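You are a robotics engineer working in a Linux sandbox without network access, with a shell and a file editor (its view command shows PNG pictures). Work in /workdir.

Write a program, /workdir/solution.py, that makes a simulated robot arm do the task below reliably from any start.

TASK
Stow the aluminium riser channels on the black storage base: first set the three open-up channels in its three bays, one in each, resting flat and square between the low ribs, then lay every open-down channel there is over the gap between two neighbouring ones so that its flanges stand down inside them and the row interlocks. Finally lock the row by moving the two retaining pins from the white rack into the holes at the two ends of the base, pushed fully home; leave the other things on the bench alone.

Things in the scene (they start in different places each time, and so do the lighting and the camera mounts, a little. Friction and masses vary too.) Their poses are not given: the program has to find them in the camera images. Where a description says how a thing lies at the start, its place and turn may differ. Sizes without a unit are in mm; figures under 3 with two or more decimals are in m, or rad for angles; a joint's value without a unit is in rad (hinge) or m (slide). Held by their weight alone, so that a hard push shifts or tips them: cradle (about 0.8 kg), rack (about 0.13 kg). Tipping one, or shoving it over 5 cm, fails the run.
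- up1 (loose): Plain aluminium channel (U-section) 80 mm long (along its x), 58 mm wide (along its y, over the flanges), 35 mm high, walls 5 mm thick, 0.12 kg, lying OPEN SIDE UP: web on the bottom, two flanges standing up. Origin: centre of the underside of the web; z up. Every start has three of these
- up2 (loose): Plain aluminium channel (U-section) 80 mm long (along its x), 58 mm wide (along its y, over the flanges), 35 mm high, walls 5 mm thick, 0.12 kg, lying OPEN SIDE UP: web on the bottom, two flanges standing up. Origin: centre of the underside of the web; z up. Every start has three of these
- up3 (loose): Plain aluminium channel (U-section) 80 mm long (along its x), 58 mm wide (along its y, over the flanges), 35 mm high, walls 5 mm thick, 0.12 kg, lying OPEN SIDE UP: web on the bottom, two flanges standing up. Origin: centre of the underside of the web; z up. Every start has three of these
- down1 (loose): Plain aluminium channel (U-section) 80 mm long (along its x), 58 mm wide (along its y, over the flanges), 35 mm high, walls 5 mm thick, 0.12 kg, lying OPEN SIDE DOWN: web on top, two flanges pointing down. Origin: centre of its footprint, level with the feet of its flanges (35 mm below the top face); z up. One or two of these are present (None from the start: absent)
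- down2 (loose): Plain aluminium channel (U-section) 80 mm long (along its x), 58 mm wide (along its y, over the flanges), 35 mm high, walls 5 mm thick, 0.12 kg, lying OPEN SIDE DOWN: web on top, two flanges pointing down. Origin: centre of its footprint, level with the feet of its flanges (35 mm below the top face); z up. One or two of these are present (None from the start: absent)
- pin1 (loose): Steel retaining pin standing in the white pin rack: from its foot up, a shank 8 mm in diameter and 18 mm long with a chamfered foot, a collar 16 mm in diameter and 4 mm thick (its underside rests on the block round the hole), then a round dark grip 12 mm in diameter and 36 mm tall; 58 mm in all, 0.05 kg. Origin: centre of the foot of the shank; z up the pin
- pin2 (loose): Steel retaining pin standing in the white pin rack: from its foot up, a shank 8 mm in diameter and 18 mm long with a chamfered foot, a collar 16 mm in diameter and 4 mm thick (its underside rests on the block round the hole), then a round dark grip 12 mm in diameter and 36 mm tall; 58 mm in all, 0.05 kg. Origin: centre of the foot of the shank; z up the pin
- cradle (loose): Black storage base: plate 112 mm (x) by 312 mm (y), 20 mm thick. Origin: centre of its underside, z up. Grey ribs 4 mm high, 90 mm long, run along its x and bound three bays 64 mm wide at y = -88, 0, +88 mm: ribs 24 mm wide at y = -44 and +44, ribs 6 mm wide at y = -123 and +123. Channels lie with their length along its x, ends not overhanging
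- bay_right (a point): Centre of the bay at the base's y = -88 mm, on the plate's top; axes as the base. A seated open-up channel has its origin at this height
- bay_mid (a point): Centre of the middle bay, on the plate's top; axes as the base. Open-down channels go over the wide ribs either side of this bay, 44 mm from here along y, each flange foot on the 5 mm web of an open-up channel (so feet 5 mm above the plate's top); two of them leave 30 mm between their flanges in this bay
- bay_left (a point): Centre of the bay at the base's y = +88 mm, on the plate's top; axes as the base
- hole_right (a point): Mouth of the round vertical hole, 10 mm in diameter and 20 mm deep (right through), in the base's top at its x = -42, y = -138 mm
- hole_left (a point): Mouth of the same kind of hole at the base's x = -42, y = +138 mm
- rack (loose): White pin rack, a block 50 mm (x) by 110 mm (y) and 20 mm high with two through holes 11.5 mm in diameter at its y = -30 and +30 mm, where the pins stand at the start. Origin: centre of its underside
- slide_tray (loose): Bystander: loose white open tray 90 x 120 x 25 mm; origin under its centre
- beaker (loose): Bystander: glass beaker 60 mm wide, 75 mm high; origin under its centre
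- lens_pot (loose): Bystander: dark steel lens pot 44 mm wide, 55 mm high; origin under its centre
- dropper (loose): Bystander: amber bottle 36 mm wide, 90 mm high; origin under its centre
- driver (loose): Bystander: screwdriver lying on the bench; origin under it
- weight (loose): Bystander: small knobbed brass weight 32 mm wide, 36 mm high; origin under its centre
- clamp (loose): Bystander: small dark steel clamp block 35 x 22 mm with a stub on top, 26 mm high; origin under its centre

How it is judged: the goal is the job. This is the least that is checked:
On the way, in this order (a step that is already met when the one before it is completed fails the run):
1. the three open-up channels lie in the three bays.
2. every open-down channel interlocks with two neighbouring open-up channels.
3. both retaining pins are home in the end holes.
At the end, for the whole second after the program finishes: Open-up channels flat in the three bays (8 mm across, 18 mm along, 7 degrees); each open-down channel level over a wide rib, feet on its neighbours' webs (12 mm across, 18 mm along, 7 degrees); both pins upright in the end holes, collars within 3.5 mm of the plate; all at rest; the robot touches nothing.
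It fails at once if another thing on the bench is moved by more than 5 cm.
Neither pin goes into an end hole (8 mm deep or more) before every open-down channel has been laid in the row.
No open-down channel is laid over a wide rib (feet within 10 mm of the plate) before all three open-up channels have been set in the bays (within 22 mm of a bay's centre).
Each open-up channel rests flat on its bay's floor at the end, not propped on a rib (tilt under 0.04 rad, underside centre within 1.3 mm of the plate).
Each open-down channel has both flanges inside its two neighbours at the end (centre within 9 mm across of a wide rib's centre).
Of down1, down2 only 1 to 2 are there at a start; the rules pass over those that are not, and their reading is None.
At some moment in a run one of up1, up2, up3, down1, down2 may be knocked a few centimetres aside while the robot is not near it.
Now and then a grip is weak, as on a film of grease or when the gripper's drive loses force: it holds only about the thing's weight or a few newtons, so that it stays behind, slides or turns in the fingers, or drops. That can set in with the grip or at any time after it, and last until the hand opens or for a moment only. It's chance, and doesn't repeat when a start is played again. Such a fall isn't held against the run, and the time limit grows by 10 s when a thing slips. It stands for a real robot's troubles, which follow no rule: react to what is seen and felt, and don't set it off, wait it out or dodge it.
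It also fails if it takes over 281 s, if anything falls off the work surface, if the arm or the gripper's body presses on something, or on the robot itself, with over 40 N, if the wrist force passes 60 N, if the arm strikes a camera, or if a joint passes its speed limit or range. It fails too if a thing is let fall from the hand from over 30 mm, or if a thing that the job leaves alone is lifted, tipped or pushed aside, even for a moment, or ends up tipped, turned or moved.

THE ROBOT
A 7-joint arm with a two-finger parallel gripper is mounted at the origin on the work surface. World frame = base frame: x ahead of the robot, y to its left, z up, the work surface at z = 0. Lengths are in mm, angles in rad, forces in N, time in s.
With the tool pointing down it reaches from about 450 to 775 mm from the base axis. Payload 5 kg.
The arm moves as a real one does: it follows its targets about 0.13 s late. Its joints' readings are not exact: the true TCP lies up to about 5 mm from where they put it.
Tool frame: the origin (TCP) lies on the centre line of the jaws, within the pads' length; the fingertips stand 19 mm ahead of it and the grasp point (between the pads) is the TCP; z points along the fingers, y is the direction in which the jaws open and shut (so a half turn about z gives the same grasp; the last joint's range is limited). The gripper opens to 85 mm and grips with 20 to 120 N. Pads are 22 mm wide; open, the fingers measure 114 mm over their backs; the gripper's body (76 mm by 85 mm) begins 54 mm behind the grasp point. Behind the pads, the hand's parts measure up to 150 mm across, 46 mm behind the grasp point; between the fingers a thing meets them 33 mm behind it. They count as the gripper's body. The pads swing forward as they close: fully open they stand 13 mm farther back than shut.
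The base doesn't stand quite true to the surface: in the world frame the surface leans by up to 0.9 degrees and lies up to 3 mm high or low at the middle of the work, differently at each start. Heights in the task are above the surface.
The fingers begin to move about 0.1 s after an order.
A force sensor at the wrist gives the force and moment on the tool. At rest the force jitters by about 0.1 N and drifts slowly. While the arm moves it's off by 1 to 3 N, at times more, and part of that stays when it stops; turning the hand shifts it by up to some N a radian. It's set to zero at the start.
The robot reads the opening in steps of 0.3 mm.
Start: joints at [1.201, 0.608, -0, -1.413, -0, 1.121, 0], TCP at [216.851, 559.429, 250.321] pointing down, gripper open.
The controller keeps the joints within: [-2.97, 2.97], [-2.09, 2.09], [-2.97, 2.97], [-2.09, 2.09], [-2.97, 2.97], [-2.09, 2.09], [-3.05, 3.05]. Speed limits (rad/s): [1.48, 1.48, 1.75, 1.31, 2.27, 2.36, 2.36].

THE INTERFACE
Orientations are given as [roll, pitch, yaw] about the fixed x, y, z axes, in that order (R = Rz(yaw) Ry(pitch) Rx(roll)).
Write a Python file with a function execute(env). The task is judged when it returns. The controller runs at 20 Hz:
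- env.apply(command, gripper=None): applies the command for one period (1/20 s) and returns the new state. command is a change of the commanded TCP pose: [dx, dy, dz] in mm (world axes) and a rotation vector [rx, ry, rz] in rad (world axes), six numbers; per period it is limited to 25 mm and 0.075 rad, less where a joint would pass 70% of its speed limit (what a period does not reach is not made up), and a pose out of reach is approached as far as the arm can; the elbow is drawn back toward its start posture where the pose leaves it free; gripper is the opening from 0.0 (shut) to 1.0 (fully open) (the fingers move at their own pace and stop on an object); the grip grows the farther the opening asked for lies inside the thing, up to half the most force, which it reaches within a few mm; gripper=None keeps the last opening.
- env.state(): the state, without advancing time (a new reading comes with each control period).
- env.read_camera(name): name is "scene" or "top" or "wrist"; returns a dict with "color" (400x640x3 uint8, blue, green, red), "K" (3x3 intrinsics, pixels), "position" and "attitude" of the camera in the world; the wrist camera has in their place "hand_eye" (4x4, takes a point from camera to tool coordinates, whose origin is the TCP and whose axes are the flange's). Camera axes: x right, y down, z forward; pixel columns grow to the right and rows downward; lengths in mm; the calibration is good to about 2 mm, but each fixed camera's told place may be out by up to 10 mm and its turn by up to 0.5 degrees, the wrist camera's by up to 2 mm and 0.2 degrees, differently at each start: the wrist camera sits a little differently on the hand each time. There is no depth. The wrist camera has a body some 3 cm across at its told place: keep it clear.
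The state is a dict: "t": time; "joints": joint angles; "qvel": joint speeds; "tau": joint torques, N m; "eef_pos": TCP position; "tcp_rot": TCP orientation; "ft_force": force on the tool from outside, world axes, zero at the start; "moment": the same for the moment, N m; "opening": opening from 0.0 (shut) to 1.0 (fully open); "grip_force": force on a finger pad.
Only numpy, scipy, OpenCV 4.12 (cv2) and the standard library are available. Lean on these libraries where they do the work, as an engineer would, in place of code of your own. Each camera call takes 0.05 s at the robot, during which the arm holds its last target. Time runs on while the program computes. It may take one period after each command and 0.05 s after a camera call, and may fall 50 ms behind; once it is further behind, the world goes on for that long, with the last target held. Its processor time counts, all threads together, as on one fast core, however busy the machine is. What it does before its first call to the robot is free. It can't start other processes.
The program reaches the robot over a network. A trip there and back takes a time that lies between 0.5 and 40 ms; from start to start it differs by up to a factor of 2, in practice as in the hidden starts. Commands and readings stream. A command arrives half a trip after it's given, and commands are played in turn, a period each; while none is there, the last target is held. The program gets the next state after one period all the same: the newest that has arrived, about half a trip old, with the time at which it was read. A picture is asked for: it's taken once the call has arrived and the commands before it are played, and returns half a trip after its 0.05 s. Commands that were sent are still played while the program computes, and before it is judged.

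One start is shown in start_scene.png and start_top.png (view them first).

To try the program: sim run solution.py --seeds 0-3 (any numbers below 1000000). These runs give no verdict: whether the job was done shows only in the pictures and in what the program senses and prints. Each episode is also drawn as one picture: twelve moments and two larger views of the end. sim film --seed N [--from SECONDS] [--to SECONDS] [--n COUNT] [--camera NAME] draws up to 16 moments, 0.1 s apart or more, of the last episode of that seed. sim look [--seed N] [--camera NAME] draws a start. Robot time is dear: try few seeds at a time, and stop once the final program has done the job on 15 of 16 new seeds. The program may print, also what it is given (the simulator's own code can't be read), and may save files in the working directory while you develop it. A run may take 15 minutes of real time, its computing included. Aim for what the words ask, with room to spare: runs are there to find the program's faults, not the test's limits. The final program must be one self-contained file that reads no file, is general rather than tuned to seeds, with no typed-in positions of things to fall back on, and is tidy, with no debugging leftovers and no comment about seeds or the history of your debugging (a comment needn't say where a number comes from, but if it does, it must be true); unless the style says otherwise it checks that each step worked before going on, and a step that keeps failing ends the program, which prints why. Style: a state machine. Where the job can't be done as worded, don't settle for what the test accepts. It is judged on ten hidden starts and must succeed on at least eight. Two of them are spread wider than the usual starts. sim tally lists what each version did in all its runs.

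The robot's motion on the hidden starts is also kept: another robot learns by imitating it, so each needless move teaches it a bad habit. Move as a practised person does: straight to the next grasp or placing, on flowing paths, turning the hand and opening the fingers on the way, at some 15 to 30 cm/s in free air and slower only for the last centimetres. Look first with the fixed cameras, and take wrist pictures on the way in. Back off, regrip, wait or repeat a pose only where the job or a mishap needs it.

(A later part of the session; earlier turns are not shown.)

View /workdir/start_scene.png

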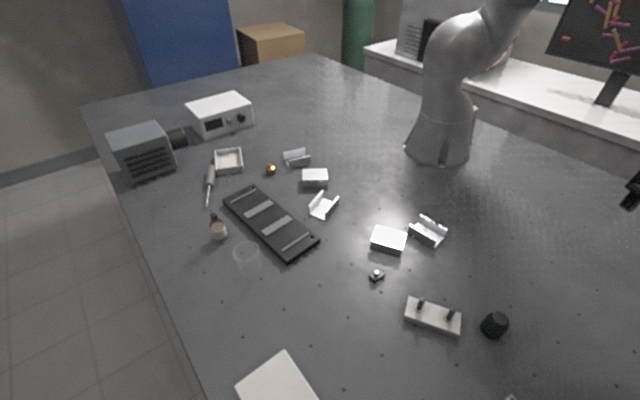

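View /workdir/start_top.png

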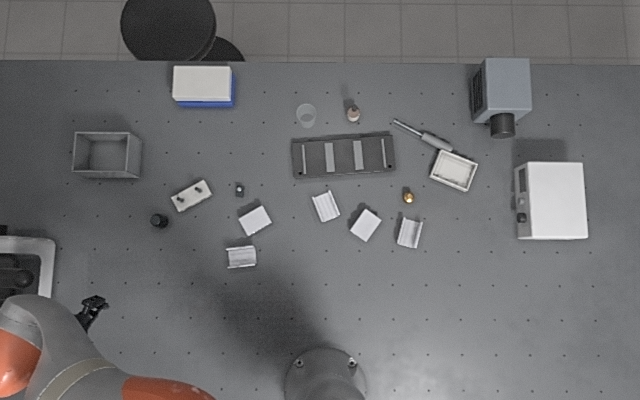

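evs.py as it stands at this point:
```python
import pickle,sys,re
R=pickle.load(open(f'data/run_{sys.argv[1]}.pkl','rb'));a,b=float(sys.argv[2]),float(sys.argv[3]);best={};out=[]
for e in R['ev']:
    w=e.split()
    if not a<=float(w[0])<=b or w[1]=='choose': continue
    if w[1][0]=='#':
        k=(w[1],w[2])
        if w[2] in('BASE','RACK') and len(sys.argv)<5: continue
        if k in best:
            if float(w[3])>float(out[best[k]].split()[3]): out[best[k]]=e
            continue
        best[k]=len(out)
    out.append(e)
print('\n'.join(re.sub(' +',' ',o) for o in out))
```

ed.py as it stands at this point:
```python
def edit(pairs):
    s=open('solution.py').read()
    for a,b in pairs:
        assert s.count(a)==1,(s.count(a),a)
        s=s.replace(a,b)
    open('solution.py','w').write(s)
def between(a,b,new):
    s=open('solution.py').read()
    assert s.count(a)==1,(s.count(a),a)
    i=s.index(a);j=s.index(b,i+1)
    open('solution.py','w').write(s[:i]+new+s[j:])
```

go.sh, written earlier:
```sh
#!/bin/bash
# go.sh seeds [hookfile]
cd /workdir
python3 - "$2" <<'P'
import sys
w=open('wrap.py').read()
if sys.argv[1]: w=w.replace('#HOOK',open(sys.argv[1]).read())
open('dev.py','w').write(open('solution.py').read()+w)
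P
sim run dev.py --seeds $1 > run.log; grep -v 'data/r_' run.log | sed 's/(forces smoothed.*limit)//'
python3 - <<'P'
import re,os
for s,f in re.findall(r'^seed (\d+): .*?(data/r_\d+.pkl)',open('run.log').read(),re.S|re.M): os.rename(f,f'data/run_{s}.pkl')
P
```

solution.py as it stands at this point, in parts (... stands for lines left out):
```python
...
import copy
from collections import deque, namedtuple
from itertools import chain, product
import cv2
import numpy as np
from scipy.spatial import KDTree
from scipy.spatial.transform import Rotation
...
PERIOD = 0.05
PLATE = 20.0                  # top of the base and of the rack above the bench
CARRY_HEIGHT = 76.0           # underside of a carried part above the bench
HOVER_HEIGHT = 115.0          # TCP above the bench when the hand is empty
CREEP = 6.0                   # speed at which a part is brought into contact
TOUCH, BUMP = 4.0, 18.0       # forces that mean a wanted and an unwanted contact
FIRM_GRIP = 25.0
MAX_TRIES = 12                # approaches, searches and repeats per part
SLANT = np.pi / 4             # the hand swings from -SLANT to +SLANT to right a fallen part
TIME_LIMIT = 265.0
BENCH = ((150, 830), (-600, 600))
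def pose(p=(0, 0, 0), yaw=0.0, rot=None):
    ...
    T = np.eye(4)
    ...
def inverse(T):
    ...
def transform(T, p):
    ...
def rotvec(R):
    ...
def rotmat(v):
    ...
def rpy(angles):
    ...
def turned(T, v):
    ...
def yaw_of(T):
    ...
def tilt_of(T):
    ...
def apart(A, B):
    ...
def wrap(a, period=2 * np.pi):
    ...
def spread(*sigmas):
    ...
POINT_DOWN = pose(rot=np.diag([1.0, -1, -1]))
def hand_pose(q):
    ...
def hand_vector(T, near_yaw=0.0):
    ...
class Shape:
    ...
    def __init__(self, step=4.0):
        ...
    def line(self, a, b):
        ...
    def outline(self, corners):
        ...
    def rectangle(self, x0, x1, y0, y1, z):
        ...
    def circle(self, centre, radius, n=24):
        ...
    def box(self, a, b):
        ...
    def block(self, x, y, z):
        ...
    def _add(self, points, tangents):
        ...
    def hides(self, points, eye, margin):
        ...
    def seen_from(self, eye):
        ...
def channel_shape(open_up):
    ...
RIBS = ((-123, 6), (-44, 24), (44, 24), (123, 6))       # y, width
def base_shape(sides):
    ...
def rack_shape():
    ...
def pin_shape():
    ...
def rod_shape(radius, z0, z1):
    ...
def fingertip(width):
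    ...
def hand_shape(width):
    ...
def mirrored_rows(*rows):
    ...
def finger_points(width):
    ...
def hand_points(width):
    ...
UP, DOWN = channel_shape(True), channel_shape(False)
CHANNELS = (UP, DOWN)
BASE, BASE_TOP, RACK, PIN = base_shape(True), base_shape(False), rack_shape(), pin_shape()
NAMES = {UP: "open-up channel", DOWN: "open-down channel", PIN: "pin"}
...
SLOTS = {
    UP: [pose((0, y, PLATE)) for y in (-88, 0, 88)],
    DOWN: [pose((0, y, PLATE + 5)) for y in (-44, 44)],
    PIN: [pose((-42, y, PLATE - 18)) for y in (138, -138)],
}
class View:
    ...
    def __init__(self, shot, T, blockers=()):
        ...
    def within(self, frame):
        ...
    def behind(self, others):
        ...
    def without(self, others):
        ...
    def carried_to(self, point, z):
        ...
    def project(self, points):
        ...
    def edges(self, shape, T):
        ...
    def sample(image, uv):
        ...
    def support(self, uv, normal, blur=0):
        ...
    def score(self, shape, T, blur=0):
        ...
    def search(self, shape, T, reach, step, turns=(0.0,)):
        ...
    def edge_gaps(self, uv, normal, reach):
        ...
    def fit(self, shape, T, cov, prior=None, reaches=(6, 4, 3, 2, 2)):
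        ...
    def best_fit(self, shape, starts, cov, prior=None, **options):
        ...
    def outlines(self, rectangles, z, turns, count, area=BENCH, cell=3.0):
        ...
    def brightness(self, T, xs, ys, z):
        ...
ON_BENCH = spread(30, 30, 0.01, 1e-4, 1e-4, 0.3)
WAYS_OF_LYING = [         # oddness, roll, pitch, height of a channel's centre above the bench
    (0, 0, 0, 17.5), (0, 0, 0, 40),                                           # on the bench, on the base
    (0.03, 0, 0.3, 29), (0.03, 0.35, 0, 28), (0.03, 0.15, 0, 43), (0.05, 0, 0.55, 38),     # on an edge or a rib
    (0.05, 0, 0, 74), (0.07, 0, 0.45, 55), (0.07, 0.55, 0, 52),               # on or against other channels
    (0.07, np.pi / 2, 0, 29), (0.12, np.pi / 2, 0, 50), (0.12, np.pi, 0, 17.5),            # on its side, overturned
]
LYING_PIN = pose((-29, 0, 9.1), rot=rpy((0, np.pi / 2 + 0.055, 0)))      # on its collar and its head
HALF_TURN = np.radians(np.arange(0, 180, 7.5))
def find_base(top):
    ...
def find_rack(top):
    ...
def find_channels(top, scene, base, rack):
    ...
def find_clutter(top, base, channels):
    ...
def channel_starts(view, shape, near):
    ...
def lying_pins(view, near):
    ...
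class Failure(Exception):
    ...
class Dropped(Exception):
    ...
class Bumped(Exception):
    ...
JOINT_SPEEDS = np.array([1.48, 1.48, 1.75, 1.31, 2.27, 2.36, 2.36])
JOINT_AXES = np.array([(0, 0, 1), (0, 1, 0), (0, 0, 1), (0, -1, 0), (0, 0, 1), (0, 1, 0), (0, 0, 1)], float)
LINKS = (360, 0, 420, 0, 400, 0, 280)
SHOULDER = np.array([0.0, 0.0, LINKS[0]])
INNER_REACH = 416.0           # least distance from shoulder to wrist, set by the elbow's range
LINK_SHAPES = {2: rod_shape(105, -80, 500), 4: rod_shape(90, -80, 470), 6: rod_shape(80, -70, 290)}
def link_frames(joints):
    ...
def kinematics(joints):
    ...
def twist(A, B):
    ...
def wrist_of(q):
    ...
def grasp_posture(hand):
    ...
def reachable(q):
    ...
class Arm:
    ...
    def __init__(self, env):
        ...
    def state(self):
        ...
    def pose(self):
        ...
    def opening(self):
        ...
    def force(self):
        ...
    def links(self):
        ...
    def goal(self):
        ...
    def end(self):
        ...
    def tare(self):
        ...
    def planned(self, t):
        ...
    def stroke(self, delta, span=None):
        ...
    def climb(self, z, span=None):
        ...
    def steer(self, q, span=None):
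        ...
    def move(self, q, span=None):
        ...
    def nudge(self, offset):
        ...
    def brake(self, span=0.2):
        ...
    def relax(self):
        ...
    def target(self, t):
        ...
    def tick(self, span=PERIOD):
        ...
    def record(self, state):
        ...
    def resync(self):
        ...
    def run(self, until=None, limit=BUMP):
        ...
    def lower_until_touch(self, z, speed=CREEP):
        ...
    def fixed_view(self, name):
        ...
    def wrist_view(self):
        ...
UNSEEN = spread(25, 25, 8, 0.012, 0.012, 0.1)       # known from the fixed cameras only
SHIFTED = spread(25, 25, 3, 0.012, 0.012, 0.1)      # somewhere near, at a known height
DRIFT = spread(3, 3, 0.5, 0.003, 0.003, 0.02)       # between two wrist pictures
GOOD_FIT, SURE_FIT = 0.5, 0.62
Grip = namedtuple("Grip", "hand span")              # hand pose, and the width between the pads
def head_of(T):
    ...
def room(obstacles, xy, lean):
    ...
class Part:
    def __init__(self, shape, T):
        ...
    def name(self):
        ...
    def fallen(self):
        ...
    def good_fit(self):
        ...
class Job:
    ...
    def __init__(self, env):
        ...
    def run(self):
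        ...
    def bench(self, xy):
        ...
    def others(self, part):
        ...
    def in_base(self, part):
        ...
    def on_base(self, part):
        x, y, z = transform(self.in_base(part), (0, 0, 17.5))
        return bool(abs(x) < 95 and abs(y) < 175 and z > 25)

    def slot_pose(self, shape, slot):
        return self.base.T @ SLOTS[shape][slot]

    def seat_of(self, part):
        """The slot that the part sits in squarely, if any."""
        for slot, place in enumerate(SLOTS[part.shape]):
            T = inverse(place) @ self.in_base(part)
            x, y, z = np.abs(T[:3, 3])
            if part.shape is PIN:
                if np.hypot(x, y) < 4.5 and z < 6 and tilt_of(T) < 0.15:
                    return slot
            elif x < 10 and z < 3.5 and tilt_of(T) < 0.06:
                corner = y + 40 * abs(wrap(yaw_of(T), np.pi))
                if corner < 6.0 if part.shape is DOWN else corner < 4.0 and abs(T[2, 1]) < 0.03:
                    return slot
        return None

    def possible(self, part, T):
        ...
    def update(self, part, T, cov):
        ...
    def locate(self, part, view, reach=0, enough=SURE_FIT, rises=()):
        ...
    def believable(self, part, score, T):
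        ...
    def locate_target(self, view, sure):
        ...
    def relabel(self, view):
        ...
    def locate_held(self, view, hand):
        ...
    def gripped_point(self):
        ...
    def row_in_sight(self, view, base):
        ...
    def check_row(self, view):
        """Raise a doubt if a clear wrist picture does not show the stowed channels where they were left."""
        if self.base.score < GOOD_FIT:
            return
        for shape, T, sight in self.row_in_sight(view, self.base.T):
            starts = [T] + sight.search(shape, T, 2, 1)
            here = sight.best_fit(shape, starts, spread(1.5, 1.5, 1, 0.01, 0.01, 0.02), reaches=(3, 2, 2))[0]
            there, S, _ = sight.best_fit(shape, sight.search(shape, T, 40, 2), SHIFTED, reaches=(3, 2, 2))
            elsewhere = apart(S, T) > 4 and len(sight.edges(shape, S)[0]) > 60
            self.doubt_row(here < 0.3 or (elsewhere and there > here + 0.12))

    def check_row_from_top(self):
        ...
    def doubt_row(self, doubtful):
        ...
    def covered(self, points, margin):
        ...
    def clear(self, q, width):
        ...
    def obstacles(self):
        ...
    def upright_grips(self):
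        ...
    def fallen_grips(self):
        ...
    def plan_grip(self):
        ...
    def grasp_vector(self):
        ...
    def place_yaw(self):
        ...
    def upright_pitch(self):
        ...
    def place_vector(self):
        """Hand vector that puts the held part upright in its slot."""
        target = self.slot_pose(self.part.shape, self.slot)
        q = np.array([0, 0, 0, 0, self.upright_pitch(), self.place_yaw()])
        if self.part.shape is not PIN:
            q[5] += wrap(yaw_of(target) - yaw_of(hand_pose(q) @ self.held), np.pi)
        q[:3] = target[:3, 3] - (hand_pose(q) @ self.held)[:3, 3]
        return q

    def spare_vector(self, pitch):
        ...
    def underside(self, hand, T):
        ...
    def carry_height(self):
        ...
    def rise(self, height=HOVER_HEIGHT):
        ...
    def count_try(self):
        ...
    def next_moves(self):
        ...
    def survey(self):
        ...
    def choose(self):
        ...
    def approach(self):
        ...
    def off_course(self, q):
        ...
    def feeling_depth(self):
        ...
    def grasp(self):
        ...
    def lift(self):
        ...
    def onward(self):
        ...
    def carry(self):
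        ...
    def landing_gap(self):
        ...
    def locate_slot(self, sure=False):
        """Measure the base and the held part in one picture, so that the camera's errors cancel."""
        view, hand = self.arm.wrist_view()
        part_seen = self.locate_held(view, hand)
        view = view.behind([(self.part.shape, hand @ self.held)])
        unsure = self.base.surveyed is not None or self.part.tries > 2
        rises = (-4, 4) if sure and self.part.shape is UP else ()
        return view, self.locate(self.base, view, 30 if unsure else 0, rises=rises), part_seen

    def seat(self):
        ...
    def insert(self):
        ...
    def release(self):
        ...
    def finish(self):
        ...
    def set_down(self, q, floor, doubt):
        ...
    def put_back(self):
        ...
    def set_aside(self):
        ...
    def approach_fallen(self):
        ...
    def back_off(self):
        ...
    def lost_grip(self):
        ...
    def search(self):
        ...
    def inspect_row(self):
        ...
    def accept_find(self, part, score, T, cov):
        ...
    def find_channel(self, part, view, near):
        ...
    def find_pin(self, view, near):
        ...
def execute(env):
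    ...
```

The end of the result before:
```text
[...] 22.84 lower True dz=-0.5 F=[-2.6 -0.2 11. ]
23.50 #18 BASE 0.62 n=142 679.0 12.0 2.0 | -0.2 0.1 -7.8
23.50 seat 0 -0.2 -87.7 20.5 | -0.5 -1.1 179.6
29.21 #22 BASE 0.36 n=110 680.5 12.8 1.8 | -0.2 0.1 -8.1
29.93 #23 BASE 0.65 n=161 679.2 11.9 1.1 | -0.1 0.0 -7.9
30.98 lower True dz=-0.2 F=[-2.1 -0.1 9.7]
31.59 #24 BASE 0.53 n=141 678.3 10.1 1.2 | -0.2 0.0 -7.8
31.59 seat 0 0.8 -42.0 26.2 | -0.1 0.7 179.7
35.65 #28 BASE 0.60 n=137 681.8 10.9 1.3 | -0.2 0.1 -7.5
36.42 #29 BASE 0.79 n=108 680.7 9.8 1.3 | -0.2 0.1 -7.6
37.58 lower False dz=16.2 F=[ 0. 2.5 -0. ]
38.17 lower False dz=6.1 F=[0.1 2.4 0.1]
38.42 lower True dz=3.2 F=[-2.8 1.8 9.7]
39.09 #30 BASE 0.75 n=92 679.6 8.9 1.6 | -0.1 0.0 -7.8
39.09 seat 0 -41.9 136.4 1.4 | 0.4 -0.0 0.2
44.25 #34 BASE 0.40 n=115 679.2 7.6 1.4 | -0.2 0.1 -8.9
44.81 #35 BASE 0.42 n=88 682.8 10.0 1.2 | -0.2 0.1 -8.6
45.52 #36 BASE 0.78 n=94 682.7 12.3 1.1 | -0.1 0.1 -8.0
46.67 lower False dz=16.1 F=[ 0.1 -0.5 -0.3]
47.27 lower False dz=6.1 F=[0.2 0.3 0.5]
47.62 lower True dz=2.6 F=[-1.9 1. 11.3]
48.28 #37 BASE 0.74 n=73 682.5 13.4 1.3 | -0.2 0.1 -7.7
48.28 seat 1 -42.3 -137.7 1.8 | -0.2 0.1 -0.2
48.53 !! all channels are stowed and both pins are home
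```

```bash
cd /workdir && python3 evs.py 101 33 100 1 | grep -vE 'held|RACK'; sim film --seed 101 --from 44 --to 99 --n 16 --camera top
```

```text
34.02 #28 BASE 0.75 n=92 638.1 -14.3 2.8 | -0.2 -0.8 2.3
34.02 #28 UP 0.56 n=76 637.1 -14.9 22.5 | 0.0 -0.9 2.2
34.82 #29 BASE 0.51 n=137 636.7 -14.8 2.8 | -0.2 -0.8 1.9
35.27 seat
35.92 lower True dz=-0.6 F=[-2.4 0.2 10.8]
35.92 release
36.52 #30 DOWN 0.71 n=85 635.2 29.2 26.7 | 0.2 1.1 -178.1
36.52 #30 BASE 0.46 n=129 636.8 -14.7 2.8 | -0.2 -0.8 1.9
36.52 seat 1 0.2 43.8 24.0 | 0.0 0.3 -180.0
36.52 approach
37.88 #31 PIN 0.53 n=96 501.7 336.1 1.5 | -0.0 0.0 176.2
38.56 #32 PIN 0.58 n=94 501.3 336.5 1.8 | 0.0 -0.0 176.2
39.17 grasp
39.17 #33 UP 0.64 n=72 633.9 74.3 20.5 | 0.3 -0.2 2.5
39.17 #33 DOWN 0.69 n=69 635.4 24.2 24.0 | 0.0 0.3 -177.1
39.67 lift
39.87 !! the grip on the pin is weak
39.87 put_back
41.08 lower False dz=-0.2 F=[-0.2 -0.7 0.5]
41.08 release
41.73 #35 PIN 0.63 n=107 500.7 336.4 3.0 | 0.5 -0.5 176.2
41.73 seat None -124.5 355.3 2.9 | 0.4 -1.3 174.3
41.73 approach
41.88 #36 PIN 0.61 n=94 500.9 336.6 2.1 | 0.0 -0.0 176.2
42.50 #37 PIN 0.60 n=94 501.2 336.7 2.2 | -0.0 -0.0 176.2
43.12 grasp
43.12 #38 UP 0.64 n=72 634.1 74.3 20.5 | 0.3 -0.2 2.7
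43.12 #38 DOWN 0.70 n=69 635.3 24.2 24.0 | 0.0 0.3 -177.2
43.62 lift
44.02 carry
44.82 #39 BASE 0.57 n=17 637.9 -15.3 2.9 | -0.2 -0.8 1.5
45.47 #40 BASE 0.83 n=110 639.1 -15.6 3.0 | -0.1 -0.8 1.8
46.38 insert
47.08 lower False dz=16.0 F=[0.4 0.4 0.3]
47.67 lower False dz=5.9 F=[0.5 0.8 0.4]
48.33 lower True dz=0.6 F=[-1. 0.4 5.4]
48.33 release
48.98 #41 PIN 0.56 n=92 593.0 120.1 3.8 | 0.1 -0.9 1.8
48.98 #41 BASE 0.83 n=92 639.1 -15.5 3.1 | -0.2 -0.8 1.8
48.98 seat 0 -41.8 137.1 1.7 | 0.3 -0.1 0.0
48.98 approach
50.44 #42 PIN 0.52 n=96 505.4 396.6 2.0 | -0.0 -0.0 176.2
51.20 #43 PIN 0.64 n=94 505.4 397.4 1.7 | 0.0 0.0 176.2
51.83 grasp
51.83 #44 UP 0.62 n=73 633.9 74.6 20.5 | 0.3 -0.2 2.0
51.83 #44 DOWN 0.70 n=69 635.3 24.2 24.0 | 0.0 0.3 -177.2
52.32 lift
52.72 carry
54.67 #45 BASE 0.71 n=68 638.8 -16.7 3.0 | -0.2 -0.8 1.6
54.67 #45 DOWN 0.64 n=64 636.7 27.5 26.6 | 0.2 1.1 -178.5
55.29 #46 BASE 0.69 n=108 639.2 -13.8 3.1 | -0.3 -0.8 1.8
55.29 #46 UP 0.62 n=78 629.1 -110.5 24.0 | 0.4 0.7 -178.4
55.29 !! the row looks disturbed
55.29 put_back
59.84 lower False dz=-1.7 F=[0.5 0. 1.6]
59.84 release
60.49 #48 PIN 0.60 n=107 505.2 397.4 3.2 | 0.3 0.0 176.2
60.49 seat None -120.7 415.3 3.9 | 0.0 -0.8 174.4
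60.49 inspect_row
63.14 #49 BASE 0.66 n=190 637.4 -14.9 3.1 | -0.4 -0.8 1.5
63.14 #49 DOWN 0.74 n=79 635.3 29.0 26.3 | 0.3 1.1 -178.0
63.14 seat 0 -2.8 -46.7 24.1 | 0.8 0.2 176.2
63.14 seat 1 -0.7 43.8 23.6 | -0.0 0.2 -179.5
63.14 #49 UP 0.78 n=73 627.9 -105.9 23.4 | 0.2 1.0 -178.3
63.14 seat None -11.6 -90.9 19.9 | -0.1 0.2 -179.7
63.14 seat 2 -0.1 87.7 20.1 | 0.4 0.1 0.2
63.14 seat 1 -0.1 -0.1 19.6 | 0.4 -0.1 0.7
63.14 approach
64.92 #50 DOWN 0.66 n=84 635.4 -61.9 27.2 | 1.6 1.0 177.6
65.52 #51 DOWN 0.71 n=75 635.5 -61.1 27.5 | 1.5 1.0 177.8
66.13 grasp
66.93 lift
67.43 set_aside
71.54 lower False dz=0.0 F=[0.4 0.3 1.1]
71.54 release
72.19 #53 DOWN 0.58 n=88 469.0 30.7 0.9 | 0.2 1.4 94.2
72.19 seat None -167.1 49.9 0.6 | 1.0 1.0 92.7
72.19 approach
73.55 #54 UP 0.74 n=100 629.8 -106.0 23.8 | 0.1 1.0 -177.9
74.20 #55 UP 0.79 n=130 628.3 -106.1 23.8 | -0.1 1.2 -178.4
74.84 grasp
75.64 lift
76.14 carry
76.25 #56 BASE 0.73 n=134 637.9 -15.2 3.2 | -0.4 -0.8 1.5
76.25 #56 UP 0.66 n=79 636.5 -15.2 22.6 | -0.1 -0.9 2.1
76.72 #57 BASE 0.61 n=117 636.7 -15.6 3.3 | -0.4 -0.8 2.0
77.27 seat
77.82 lower True dz=-0.0 F=[-3.7 0.4 11.4]
77.82 release
78.47 #58 UP 0.75 n=132 639.4 -103.7 23.7 | -0.0 1.0 -178.0
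78.47 #58 BASE 0.61 n=142 636.6 -15.2 3.0 | -0.3 -0.7 2.0
78.47 seat 0 0.1 -88.6 20.2 | -0.4 0.2 -180.0
78.47 approach
79.94 #59 DOWN 0.64 n=103 467.6 32.1 -1.4 | 0.4 1.6 94.4
80.61 #60 DOWN 0.73 n=80 468.9 31.5 -0.0 | 0.4 0.9 94.2
81.22 grasp
81.22 #61 UP 0.58 n=152 638.7 -107.4 20.2 | -0.4 0.2 -179.0
81.58 lift
81.98 carry
83.33 #62 BASE 0.70 n=111 638.3 -14.6 3.0 | -0.3 -0.7 1.9
83.33 #62 UP 0.83 n=95 639.8 -103.0 23.8 | 0.3 1.0 -177.9
84.19 #63 BASE 0.66 n=146 636.7 -15.4 2.9 | -0.3 -0.7 2.0
84.74 seat
85.84 lower False dz=-3.3 F=[0.1 1.2 3.5]
85.84 release
86.44 #64 DOWN 0.74 n=84 637.8 -59.3 26.4 | -0.2 0.4 -177.9
86.44 #64 BASE 0.57 n=126 636.5 -15.2 3.0 | -0.3 -0.6 2.0
86.44 seat 0 0.0 -44.2 23.2 | -0.5 -0.2 -179.9
86.44 approach
88.62 #65 PIN 0.00 n=0 505.2 397.4 1.8 | 0.0 0.0 176.2
89.29 #66 PIN 0.61 n=94 505.3 397.8 1.9 | -0.0 0.0 176.2
90.35 grasp
90.35 #67 UP 0.59 n=75 634.1 74.3 20.1 | 0.4 0.1 2.8
90.35 #67 DOWN 0.69 n=71 635.6 24.1 23.6 | -0.0 0.2 -176.9
90.85 lift
91.25 carry
93.20 #68 BASE 0.81 n=71 639.1 -14.0 3.1 | -0.3 -0.6 1.8
93.20 #68 DOWN 0.66 n=82 637.1 30.8 26.0 | 0.2 0.9 -178.2
93.88 #69 BASE 0.77 n=124 639.3 -14.2 3.2 | -0.4 -0.7 1.9
93.88 #69 UP 0.81 n=89 640.7 -102.1 23.7 | -0.2 0.9 -177.9
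94.68 #70 BASE 0.79 n=98 639.6 -14.2 3.1 | -0.3 -0.7 1.8
95.20 insert
95.90 lower False dz=16.0 F=[-0.8 0. -0.5]
96.50 lower False dz=5.9 F=[-0.5 -0.2 -0.2]
97.10 lower True dz=1.0 F=[-2.8 0.6 9.5]
97.10 release
97.75 #71 PIN 0.55 n=92 602.1 -153.0 5.1 | -0.1 -0.8 1.8
97.75 #71 BASE 0.80 n=73 639.6 -14.1 3.0 | -0.3 -0.7 1.9
97.75 seat 1 -42.0 -137.6 2.0 | 0.1 -0.1 -0.1
97.75 finish
98.05 #72 UP 0.62 n=75 633.9 74.0 20.1 | 0.4 0.1 3.1
98.05 #72 DOWN 0.69 n=70 635.5 24.0 23.6 | -0.0 0.2 -177.1
98.05 !! all channels are stowed and both pins are home
picture: /workdir/pics/part_1_101.png
```

```bash
cd /workdir && python3 - <<'P'
from ed import *
edit([
('''            elif x < 10 and z < 3.5 and tilt_of(T) < 0.06:
                corner = y + 40 * abs(wrap(yaw_of(T), np.pi))
                if corner < 6.0 if part.shape is DOWN else corner < 4.0 and abs(T[2, 1]) < 0.03:
                    return slot
''','''            elif x < 13 and z < 3.5 and tilt_of(T) < 0.06:
                play, lean = (4.0, 0.03) if part.shape is UP else (6.0, 0.06)
                if y + 40 * abs(wrap(yaw_of(T), np.pi)) < play and abs(T[2, 1]) < lean:
                    return slot
'''),
])
P
awk 'length>120' solution.py; sim run solution.py --seeds 200-203 | sed 's/(forces smoothed.*limit)//'
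```

```text
seed 200: ran (47.54 s, 2.29 s of it while the program computed)
  peaks : {'wrist_N': 14.35, 'joint_speed': 0.62}
  printed:
    all channels are stowed and both pins are home
seed 201: ran (57.58 s, 2.77 s of it while the program computed)
  peaks : {'wrist_N': 16.25, 'joint_speed': 0.64}
  printed:
    all channels are stowed and both pins are home
seed 202: ran (109.02 s, 6.26 s of it while the program computed)
  peaks : {'wrist_N': 15.48, 'joint_speed': 0.61}
  printed:
    the row looks disturbed
    all channels are stowed and both pins are home
seed 203: ran (49.26 s, 1.79 s of it while the program computed)
  peaks : {'wrist_N': 12.98, 'joint_speed': 0.64}
  printed:
    all channels are stowed and both pins are home
seed 200 drawn, picture: /workdir/pics/film_80_200.png
seed 201 drawn, picture: /workdir/pics/film_80_201.png
seed 202 drawn, picture: /workdir/pics/film_80_202.png
seed 203 drawn, picture: /workdir/pics/film_80_203.png
4 run
```

View /workdir/pics/film_80_202.png

```bash
cd /workdir && sim film --seed 202 --from 20 --to 108 --n 16 --camera wrist; sim film --seed 201 --from 1 --to 57 --n 16 --camera scene
```

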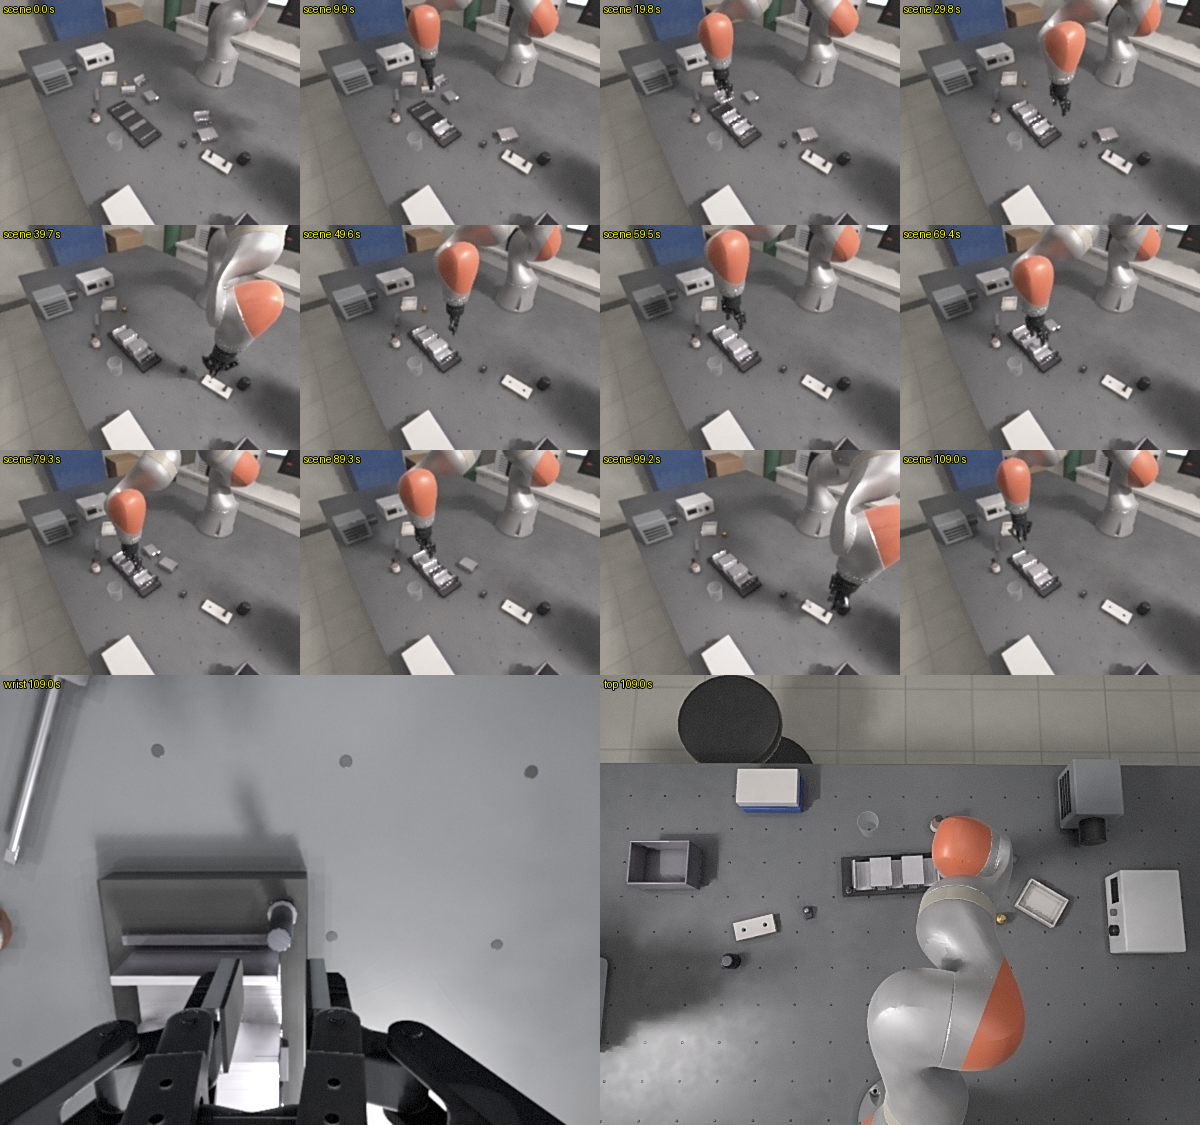

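```text
picture: /workdir/pics/part_2_202.png
picture: /workdir/pics/part_3_201.png
```

View /workdir/pics/part_2_202.png

View /workdir/pics/part_3_201.png

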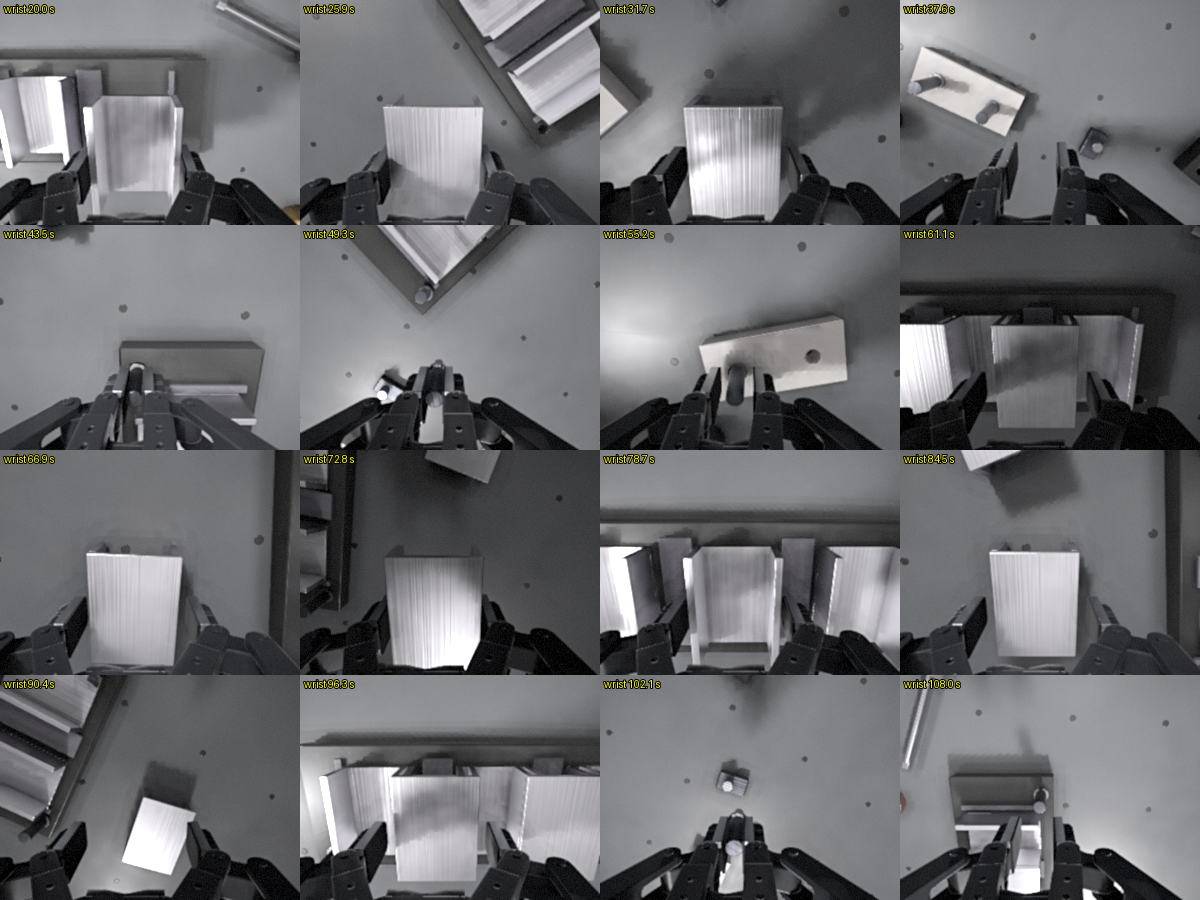

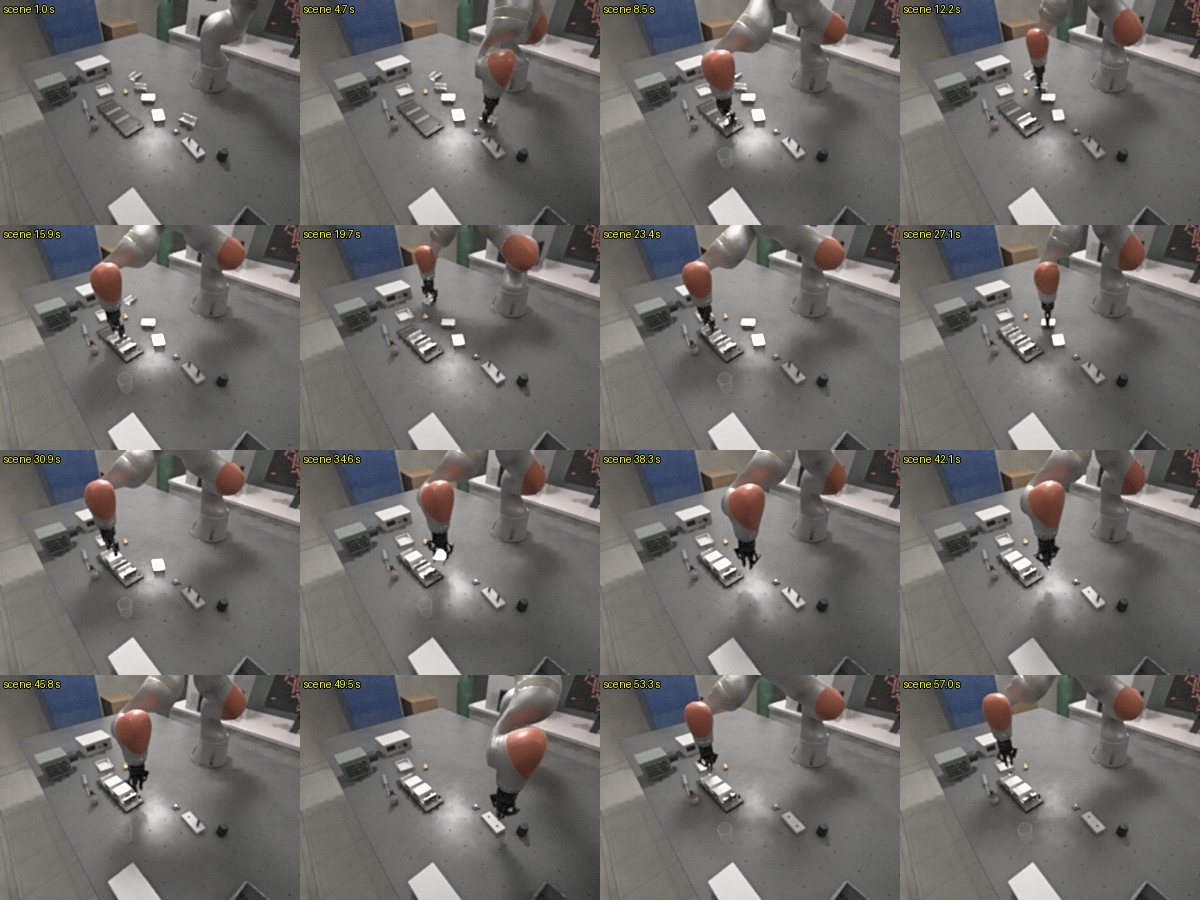

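```bash
cd /workdir && ./go.sh 202; python3 evs.py 202 30 66 1 | grep -vE 'held|RACK'
```

```text
seed 202: ran (56.59 s, 2.75 s of it while the program computed)
  peaks : {'wrist_N': 15.36, 'joint_speed': 0.61}
  printed:
    55.1 all channels are stowed and both pins are home
seed 202 drawn, picture: /workdir/pics/film_81_202.png
1 run
30.40 #26 DOWN 0.79 n=77 440.5 310.8 0.5 | -0.0 -0.2 156.1
30.95 grasp
30.95 #27 UP 0.65 n=139 662.2 104.7 20.7 | -0.2 -0.4 -176.8
30.95 #27 DOWN 0.53 n=88 669.6 -27.1 24.5 | -0.2 0.6 3.7
31.38 lift
31.78 carry
33.09 #28 BASE 0.78 n=78 664.4 24.7 -0.1 | 0.2 -0.7 3.5
33.09 #28 UP 0.75 n=78 658.3 112.7 20.5 | -0.4 0.3 -176.7
33.82 #29 BASE 0.64 n=147 663.3 24.2 -0.0 | 0.3 -0.7 3.2
34.27 seat
34.87 lower True dz=-0.3 F=[-1.2 0. 6. ]
34.87 release
35.48 #30 DOWN 0.74 n=79 660.7 67.9 24.4 | -0.0 -0.2 -176.5
35.48 #30 BASE 0.64 n=131 663.1 24.3 0.0 | 0.3 -0.7 3.4
35.48 #30 UP 0.73 n=63 658.0 112.1 21.1 | -0.4 0.3 -176.8
35.48 seat 1 0.5 43.8 24.2 | 0.2 -0.9 -179.9
35.48 approach
36.98 #31 PIN 0.46 n=96 516.6 388.5 5.3 | -0.0 0.0 14.2
37.64 #32 PIN 0.59 n=94 517.5 389.2 5.3 | -0.0 0.0 14.2
38.25 grasp
38.25 #33 UP 0.69 n=91 660.8 115.3 20.7 | -0.2 -0.4 -175.4
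38.25 #33 DOWN 0.54 n=88 669.9 -26.6 24.5 | -0.2 0.6 3.7
38.79 lift
39.19 carry
40.05 #34 BASE 0.77 n=47 664.2 22.1 0.1 | 0.3 -0.6 3.4
40.80 #35 BASE 0.81 n=114 665.5 21.5 0.1 | 0.3 -0.6 3.5
41.35 insert
42.05 lower False dz=16.0 F=[ 0.2 0.1 -0.4]
42.65 lower False dz=5.9 F=[ 0.6 0.2 -0.9]
43.15 lower True dz=1.6 F=[-2.5 -0.8 10.4]
43.15 release
43.81 #36 PIN 0.61 n=96 615.6 154.5 2.2 | 0.1 -0.3 3.5
43.81 #36 BASE 0.78 n=93 665.3 21.3 0.5 | 0.3 -0.6 3.5
43.81 seat 0 -41.5 136.0 1.4 | -0.2 0.4 0.0
43.81 approach
45.26 #37 PIN 0.58 n=94 501.4 447.9 5.4 | 0.0 -0.0 14.2
45.98 #38 PIN 0.59 n=94 502.8 448.6 4.9 | -0.0 0.0 14.2
46.59 grasp
46.59 #39 UP 0.63 n=89 661.0 115.3 20.7 | -0.2 -0.4 -175.9
46.59 #39 DOWN 0.56 n=87 669.6 -26.8 24.5 | -0.2 0.6 4.1
47.08 lift
47.48 carry
49.54 #40 BASE 0.81 n=66 666.4 22.0 0.1 | 0.3 -0.5 3.2
49.54 #40 UP 0.63 n=78 659.7 112.6 21.4 | -0.5 0.1 -176.9
49.54 #40 DOWN 0.73 n=76 663.5 66.3 24.4 | -0.1 -0.4 -176.9
50.19 #41 BASE 0.78 n=109 666.9 25.2 0.0 | 0.3 -0.5 3.4
50.19 #41 UP 0.76 n=88 671.2 -63.2 20.4 | 0.3 0.3 3.4
50.98 #42 BASE 0.87 n=108 667.5 24.8 -0.2 | 0.4 -0.4 3.3
51.42 insert
52.12 lower False dz=16.0 F=[1.1 0.3 0. ]
52.73 lower False dz=5.9 F=[ 0.4 -0.1 -0. ]
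54.08 lower True dz=-3.4 F=[-1.2 -0. 9.1]
54.08 release
54.73 #43 PIN 0.56 n=93 633.3 -113.6 0.3 | 0.2 0.6 3.3
54.73 #43 BASE 0.83 n=75 667.9 25.0 -0.2 | 0.4 -0.4 3.3
54.73 seat 1 -42.6 -136.4 1.8 | -0.2 1.0 0.0
54.73 finish
55.08 #44 UP 0.64 n=85 661.5 108.7 20.7 | -0.2 -0.4 -177.8
55.08 #44 DOWN 0.48 n=95 665.3 60.5 24.2 | 0.2 -0.9 -177.0
55.08 !! all channels are stowed and both pins are home
```

```bash
cd /workdir && cat > hook6.py <<'P'
_fin=Job.finish
def _finish(s):
    if not hasattr(s,'forced'): s.forced=1; s.row_doubted=True; return s.choose
    return _fin(s)
Job.finish=_finish
P
cp data/run_202.pkl data/run_1202.pkl; ./go.sh 202 hook6.py; python3 evs.py 202 47 70 1 | grep -vE 'held|RACK'
cat > t13.py <<'P'
import pickle,sys,collections
for s in sys.argv[1:]:
    R=pickle.load(open(f'data/run_{s}.pkl','rb'));G=collections.defaultdict(list)
    for e in R['ev']:
        w=e.split()
        if w[1][0]=='#' and w[2] in('UP','DOWN'):
            S=R['shots'][int(w[1][1:])]
            if 'row' in S and S['state'] in('carry','release','grasp','finish'): G[int(w[1][1:])].append(w)
    for k,v in G.items():
        S=R['shots'][k]
        if len(v)%2: v=v[1:]
        for a,b in zip(v[::2],v[1::2]):
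            h,t=float(a[3]),float(b[3]);lim=(.3,.12) if S['name']=='wrist' else (.22,.17)
            if h<lim[0]+.15 or t-h>lim[1]-.09: print(s,k,S['name'],S['state'],a[2],a[3:8],b[3:8])
P
python3 t13.py 17 18 19 20 22 23 24 25 26 27 100 1202 202
```

```text
seed 202: ran (65.35 s, 5.94 s of it while the program computed)
  peaks : {'wrist_N': 15.5, 'joint_speed': 0.61}
  printed:
    12.3 the grip on the open-up channel is weak
    63.9 all channels are stowed and both pins are home
seed 202 drawn, picture: /workdir/pics/film_82_202.png
1 run
47.24 insert
47.94 lower False dz=16.0 F=[ 0.7 0.3 -0.2]
48.54 lower False dz=5.9 F=[ 0.5 0.6 -0. ]
48.99 lower True dz=2.0 F=[-3. 0.2 11.7]
48.99 release
49.64 #41 PIN 0.61 n=95 615.5 154.8 2.0 | -0.1 -0.2 3.6
49.64 #41 BASE 0.78 n=92 665.4 21.4 0.2 | 0.2 -0.6 3.5
49.64 seat 0 -41.6 136.2 1.9 | -0.2 0.5 0.0
49.64 approach
51.12 #42 PIN 0.58 n=94 501.5 449.9 5.4 | 0.0 -0.0 13.7
51.88 #43 PIN 0.59 n=94 502.9 448.4 5.1 | 0.0 0.0 13.7
52.50 grasp
52.50 #44 UP 0.48 n=99 660.7 115.0 19.6 | -0.4 -1.0 -175.4
52.50 #44 DOWN 0.67 n=80 665.0 61.0 24.6 | 0.2 -0.5 -177.4
53.00 lift
53.40 carry
55.45 #45 BASE 0.78 n=69 666.1 25.1 0.0 | 0.2 -0.6 3.6
55.45 #45 UP 0.59 n=78 658.7 116.1 20.9 | -0.6 -0.5 -176.2
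55.45 #45 DOWN 0.73 n=76 662.9 69.5 24.4 | -0.0 0.0 -176.6
56.12 #46 BASE 0.83 n=125 667.4 23.5 -0.1 | 0.3 -0.5 3.3
56.12 #46 UP 0.76 n=84 671.4 -64.7 20.4 | 0.6 0.4 3.0
56.89 #47 BASE 0.86 n=103 667.6 25.0 -0.1 | 0.3 -0.4 3.3
57.34 insert
58.04 lower False dz=16.0 F=[ 0.6 -0.1 0.3]
58.64 lower False dz=6.0 F=[ 0.8 -1. -0.1]
59.14 lower True dz=1.7 F=[-1.6 -0.6 12. ]
59.14 release
59.79 #48 PIN 0.57 n=94 633.7 -113.6 0.5 | 0.2 -0.1 3.3
59.79 #48 BASE 0.84 n=75 667.8 25.0 -0.1 | 0.3 -0.4 3.3
59.79 seat 1 -42.0 -136.4 1.7 | -0.2 0.3 0.0
59.79 inspect_row
62.10 #49 BASE 0.65 n=198 663.3 23.6 0.3 | 0.4 -0.2 3.5
62.10 #49 DOWN 0.79 n=77 665.5 -20.6 23.9 | -0.5 0.4 3.6
62.10 seat 0 -0.3 -44.1 23.9 | -0.8 0.6 0.1
62.10 seat 1 0.3 44.8 23.9 | -0.1 -0.9 -179.9
62.10 #49 UP 0.75 n=92 668.9 -64.3 20.0 | 0.2 0.7 2.8
62.10 seat 2 -0.3 91.9 19.5 | -0.5 -0.7 180.0
62.10 seat 0 0.4 -88.0 20.3 | -0.2 0.9 -0.7
62.10 seat 1 0.9 0.4 21.0 | -0.2 -0.8 -179.7
62.10 finish
63.89 !! all channels are stowed and both pins are home
18 29 wrist release UP ['0.60', 'n=68', '641.9', '62.3', '27.6'] ['0.63', 'n=67', '641.8', '62.9', '27.7']
18 43 top finish UP ['0.36', 'n=74', '643.6', '56.9', '19.4'] ['0.27', 'n=147', '641.6', '92.0', '19.4']
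19 48 top finish UP ['0.35', 'n=102', '683.5', '92.5', '21.7'] ['0.35', 'n=102', '683.5', '92.5', '21.7']
23 21 top grasp UP ['0.33', 'n=96', '682.0', '15.4', '19.1'] ['0.33', 'n=96', '681.8', '15.2', '19.1']
23 27 top grasp UP ['0.31', 'n=99', '691.0', '14.9', '19.1'] ['0.23', 'n=50', '697.3', '-35.7', '19.1']
23 33 top grasp DOWN ['0.26', 'n=93', '703.7', '46.2', '24.4'] ['0.28', 'n=106', '685.4', '48.7', '24.4']
23 39 top grasp DOWN ['0.27', 'n=93', '703.8', '46.1', '24.4'] ['0.28', 'n=106', '685.5', '48.4', '24.4']
23 44 top finish DOWN ['0.27', 'n=93', '704.0', '46.1', '24.4'] ['0.28', 'n=106', '685.6', '48.5', '24.4']
24 36 wrist carry UP ['0.61', 'n=68', '630.2', '37.2', '23.9'] ['0.77', 'n=64', '630.3', '32.0', '24.1']
25 26 top grasp UP ['0.36', 'n=96', '675.0', '-55.9', '20.2'] ['0.36', 'n=96', '675.0', '-55.9', '20.2']
25 32 top grasp UP ['0.36', 'n=96', '674.9', '-56.0', '20.2'] ['0.36', 'n=96', '674.9', '-56.0', '20.2']
26 34 wrist carry UP ['0.63', 'n=72', '675.1', '-101.7', '21.1'] ['0.66', 'n=75', '675.1', '-99.8', '23.1']
26 35 wrist carry UP ['0.50', 'n=86', '681.6', '-191.6', '20.0'] ['0.54', 'n=86', '681.6', '-192.0', '22.1']
27 27 top grasp UP ['0.34', 'n=90', '681.5', '82.1', '19.2'] ['-0.01', 'n=38', '692.4', '40.2', '19.2']
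27 33 top grasp UP ['0.30', 'n=98', '681.3', '85.3', '19.2'] ['0.02', 'n=39', '692.2', '40.3', '19.2']
202 33 wrist carry UP ['0.47', 'n=79', '657.6', '113.5', '19.8'] ['0.74', 'n=75', '657.3', '115.7', '20.4']
202 35 wrist release UP ['0.51', 'n=60', '657.0', '111.1', '19.8'] ['0.72', 'n=60', '656.4', '116.0', '19.4']
202 45 wrist carry UP ['0.51', 'n=81', '659.4', '112.1', '19.9'] ['0.59', 'n=78', '658.7', '116.1', '20.9']
```

```bash
cd /workdir && cat > t14.py <<'P'
from solution import *
import pickle,sys,time
SH={'UP':UP,'DOWN':DOWN,'PIN':PIN,'BASE':BASE,'RACK':RACK}
for s in sys.argv[1:]:
    R=pickle.load(open(f'data/run_{s}.pkl','rb'));sh=R['shots'];out=[]
    W=[i for i,S in enumerate(sh) if 'world' in S]
    for a,b in zip(W,W[1:]):
        S=sh[a]
        if not(S['state']=='carry' and sh[b]['state']=='release' and S['world'][2+S['part']][0]=='DOWN'): continue
        w=sh[b]['world'];B=w[0][1];y0=(inverse(B)@S['hand'])[1,3]
        v=View(S['shot'],S['hand']@S['shot']['hand_eye'],[(hand_shape(S['opening']),S['hand']),(DOWN,S['hand']@S['held'])])
        o='';t=time.process_time()
        for k,(n,P) in enumerate(w):
            y=(inverse(B)@P)[1,3]
            if n=='UP' and abs(y-y0)<60:
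                sight=v.behind([(SH[m],Q) for j,(m,Q) in enumerate(w) if j not in(0,k,2+S['part'])])
                sc,T,_=sight.best_fit(UP,[P]+sight.search(UP,P,6,1),spread(.5,.5,.5,.01,.01,.005)+DRIFT,P)
                y1=(inverse(B)@T)[1,3];nom=88*round(y/88)
                o+=' %.2f n%d %+.1f>%+.1f;'%(sc,len(sight.edges(UP,T)[0]),y-nom,y1-nom)
        out.append('#%d'%a+o+' %.0fms'%(1e3*(time.process_time()-t)))
    print(s,' || '.join(out))
P
python3 t14.py 7 8 9 10 17 18 19 20 21 22 23 24 25 26 27 100 101 1202 202
```

```text
7 #23 0.71 n73 +0.1>-0.3; 0.66 n71 +0.6>+0.5; 36ms
8 #24 0.80 n69 -0.0>-0.3; 0.67 n75 -0.1>-0.8; 30ms
9 #23 0.69 n76 +0.1>-0.1; 0.70 n69 -0.0>+0.2; 30ms || #43 0.73 n73 +0.6>+0.2; 0.66 n66 +1.8>+2.0; 29ms
10 #32 0.76 n75 +0.2>+0.0; 0.73 n69 +0.3>+0.3; 30ms
17 #24 0.77 n70 -0.2>+0.2; 0.75 n77 +0.1>+0.5; 30ms
18 #28 0.73 n70 -0.4>-0.4; 0.67 n74 +0.1>+0.5; 30ms
19 #33 0.76 n70 +0.2>+0.3; 0.61 n72 +1.0>-1.6; 30ms
20 #23 0.76 n69 -0.1>-0.0; 0.71 n77 -0.1>+0.0; 32ms || #34 0.74 n78 -0.2>-0.2; 0.62 n43 -0.1>-0.9; 31ms
21 #23 0.68 n69 +0.1>+0.1; 0.71 n75 -0.1>+0.1; 30ms
22 #23 0.69 n69 -0.3>-0.4; 0.74 n73 -0.1>+0.2; 30ms
23 #23 0.63 n76 -0.0>+0.3; 0.65 n69 -0.3>-0.4; 32ms || #29 0.61 n75 -0.1>-0.5; 0.57 n40 -0.0>-0.4; 31ms
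24 #25 0.69 n78 +0.2>+0.2; 0.71 n72 -0.3>-0.5; 30ms
25 #22 0.76 n69 +0.5>+0.1; 0.70 n77 +0.2>-0.0; 30ms
26 #23 0.73 n69 -0.3>-0.1; 0.67 n70 +1.2>-0.7; 30ms
27 #23 0.61 n75 -0.3>-0.1; 0.65 n71 -0.1>-0.3; 30ms
100 #23 0.76 n72 +0.4>-0.1; 0.70 n69 +0.3>+0.7; 30ms
101 #23 0.74 n71 -0.4>+0.2; 0.66 n76 -0.1>+0.1; 32ms || #29 0.64 n78 -0.2>-0.3; 0.54 n42 -0.1>-1.0; 31ms || #63 0.75 n71 -0.6>-0.5; 0.57 n50 -0.1>-0.1; 31ms
1202 #23 0.70 n69 -0.2>+0.1; 0.71 n76 +0.1>+0.3; 32ms || #29 0.72 n76 -0.0>+0.2; 0.60 n41 +0.1>-0.9; 31ms
202 #28 0.69 n69 -0.2>+0.2; 0.70 n76 +0.3>+0.0; 32ms || #34 0.73 n75 -0.1>+3.5; 0.61 n42 +0.3>-0.9; 31ms
```

```bash
cd /workdir && python3 - <<'P'
from ed import *
edit([
('''            elif x < 13 and z < 3.5 and tilt_of(T) < 0.06:
                play, lean = (4.0, 0.03) if part.shape is UP else (6.0, 0.06)
                if y + 40 * abs(wrap(yaw_of(T), np.pi)) < play and abs(T[2, 1]) < lean:
                    return slot
''','''            elif x < 13 and z < 3.5 and tilt_of(T) < 0.06 and abs(wrap(yaw_of(T), np.pi)) < 0.085:
                # An open-up channel propped on a rib leans sideways by 0.07.
                play, lean = (5.5, 0.03) if part.shape is UP else (7.0, 0.06)
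                if y < play and abs(T[2, 1]) < lean:
                    return slot
'''),
('elsewhere = apart(S, T) > 4 and','elsewhere = apart(S, T) > 6.5 and'),
('''    def seat_of(self, part):''','''    def neighbours(self):
        """The open-up channels that the open-down channel being moved is to join."""
        if self.part.shape is not DOWN:
            return []
        return [p for p in self.parts if p.shape is UP and p.slot in (self.slot, self.slot + 1)]

    def seat_of(self, part):'''),
('''        target = self.slot_pose(self.part.shape, self.slot)
''','''        off_centre = sum(self.in_base(p)[1, 3] - SLOTS[UP][p.slot][1, 3] for p in self.neighbours()) / 2
        target = self.slot_pose(self.part.shape, self.slot) @ pose((0, np.clip(off_centre, -3, 3), 0))
'''),
('''        return view, self.locate(self.base, view, 30 if unsure else 0, rises=rises), part_seen
''','''        base_seen = self.locate(self.base, view, 30 if unsure else 0, rises=rises)
        if sure and base_seen:
            for neighbour in self.neighbours():
                self.locate(neighbour, view)
        return view, base_seen, part_seen
'''),
])
P
grep -n "place_vector\|place_yaw" solution.py
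```

```text
1057:        part, now, final = self.part, self.arm.goal[5], self.place_yaw()
1104:    def place_yaw(self):
1115:    def place_vector(self):
1119:        q = np.array([0, 0, 0, 0, self.upright_pitch(), self.place_yaw()])
1311:        arrival = arm.steer(self.place_vector())
1323:        arm.steer(self.place_vector(), 0.5)
1326:            arm.climb(self.place_vector()[2] + self.landing_gap(), 0.9)
1329:        q = self.place_vector()
1366:        arm, z = self.arm, self.place_vector()[2]
1375:        arm, q = self.arm, self.place_vector()
```

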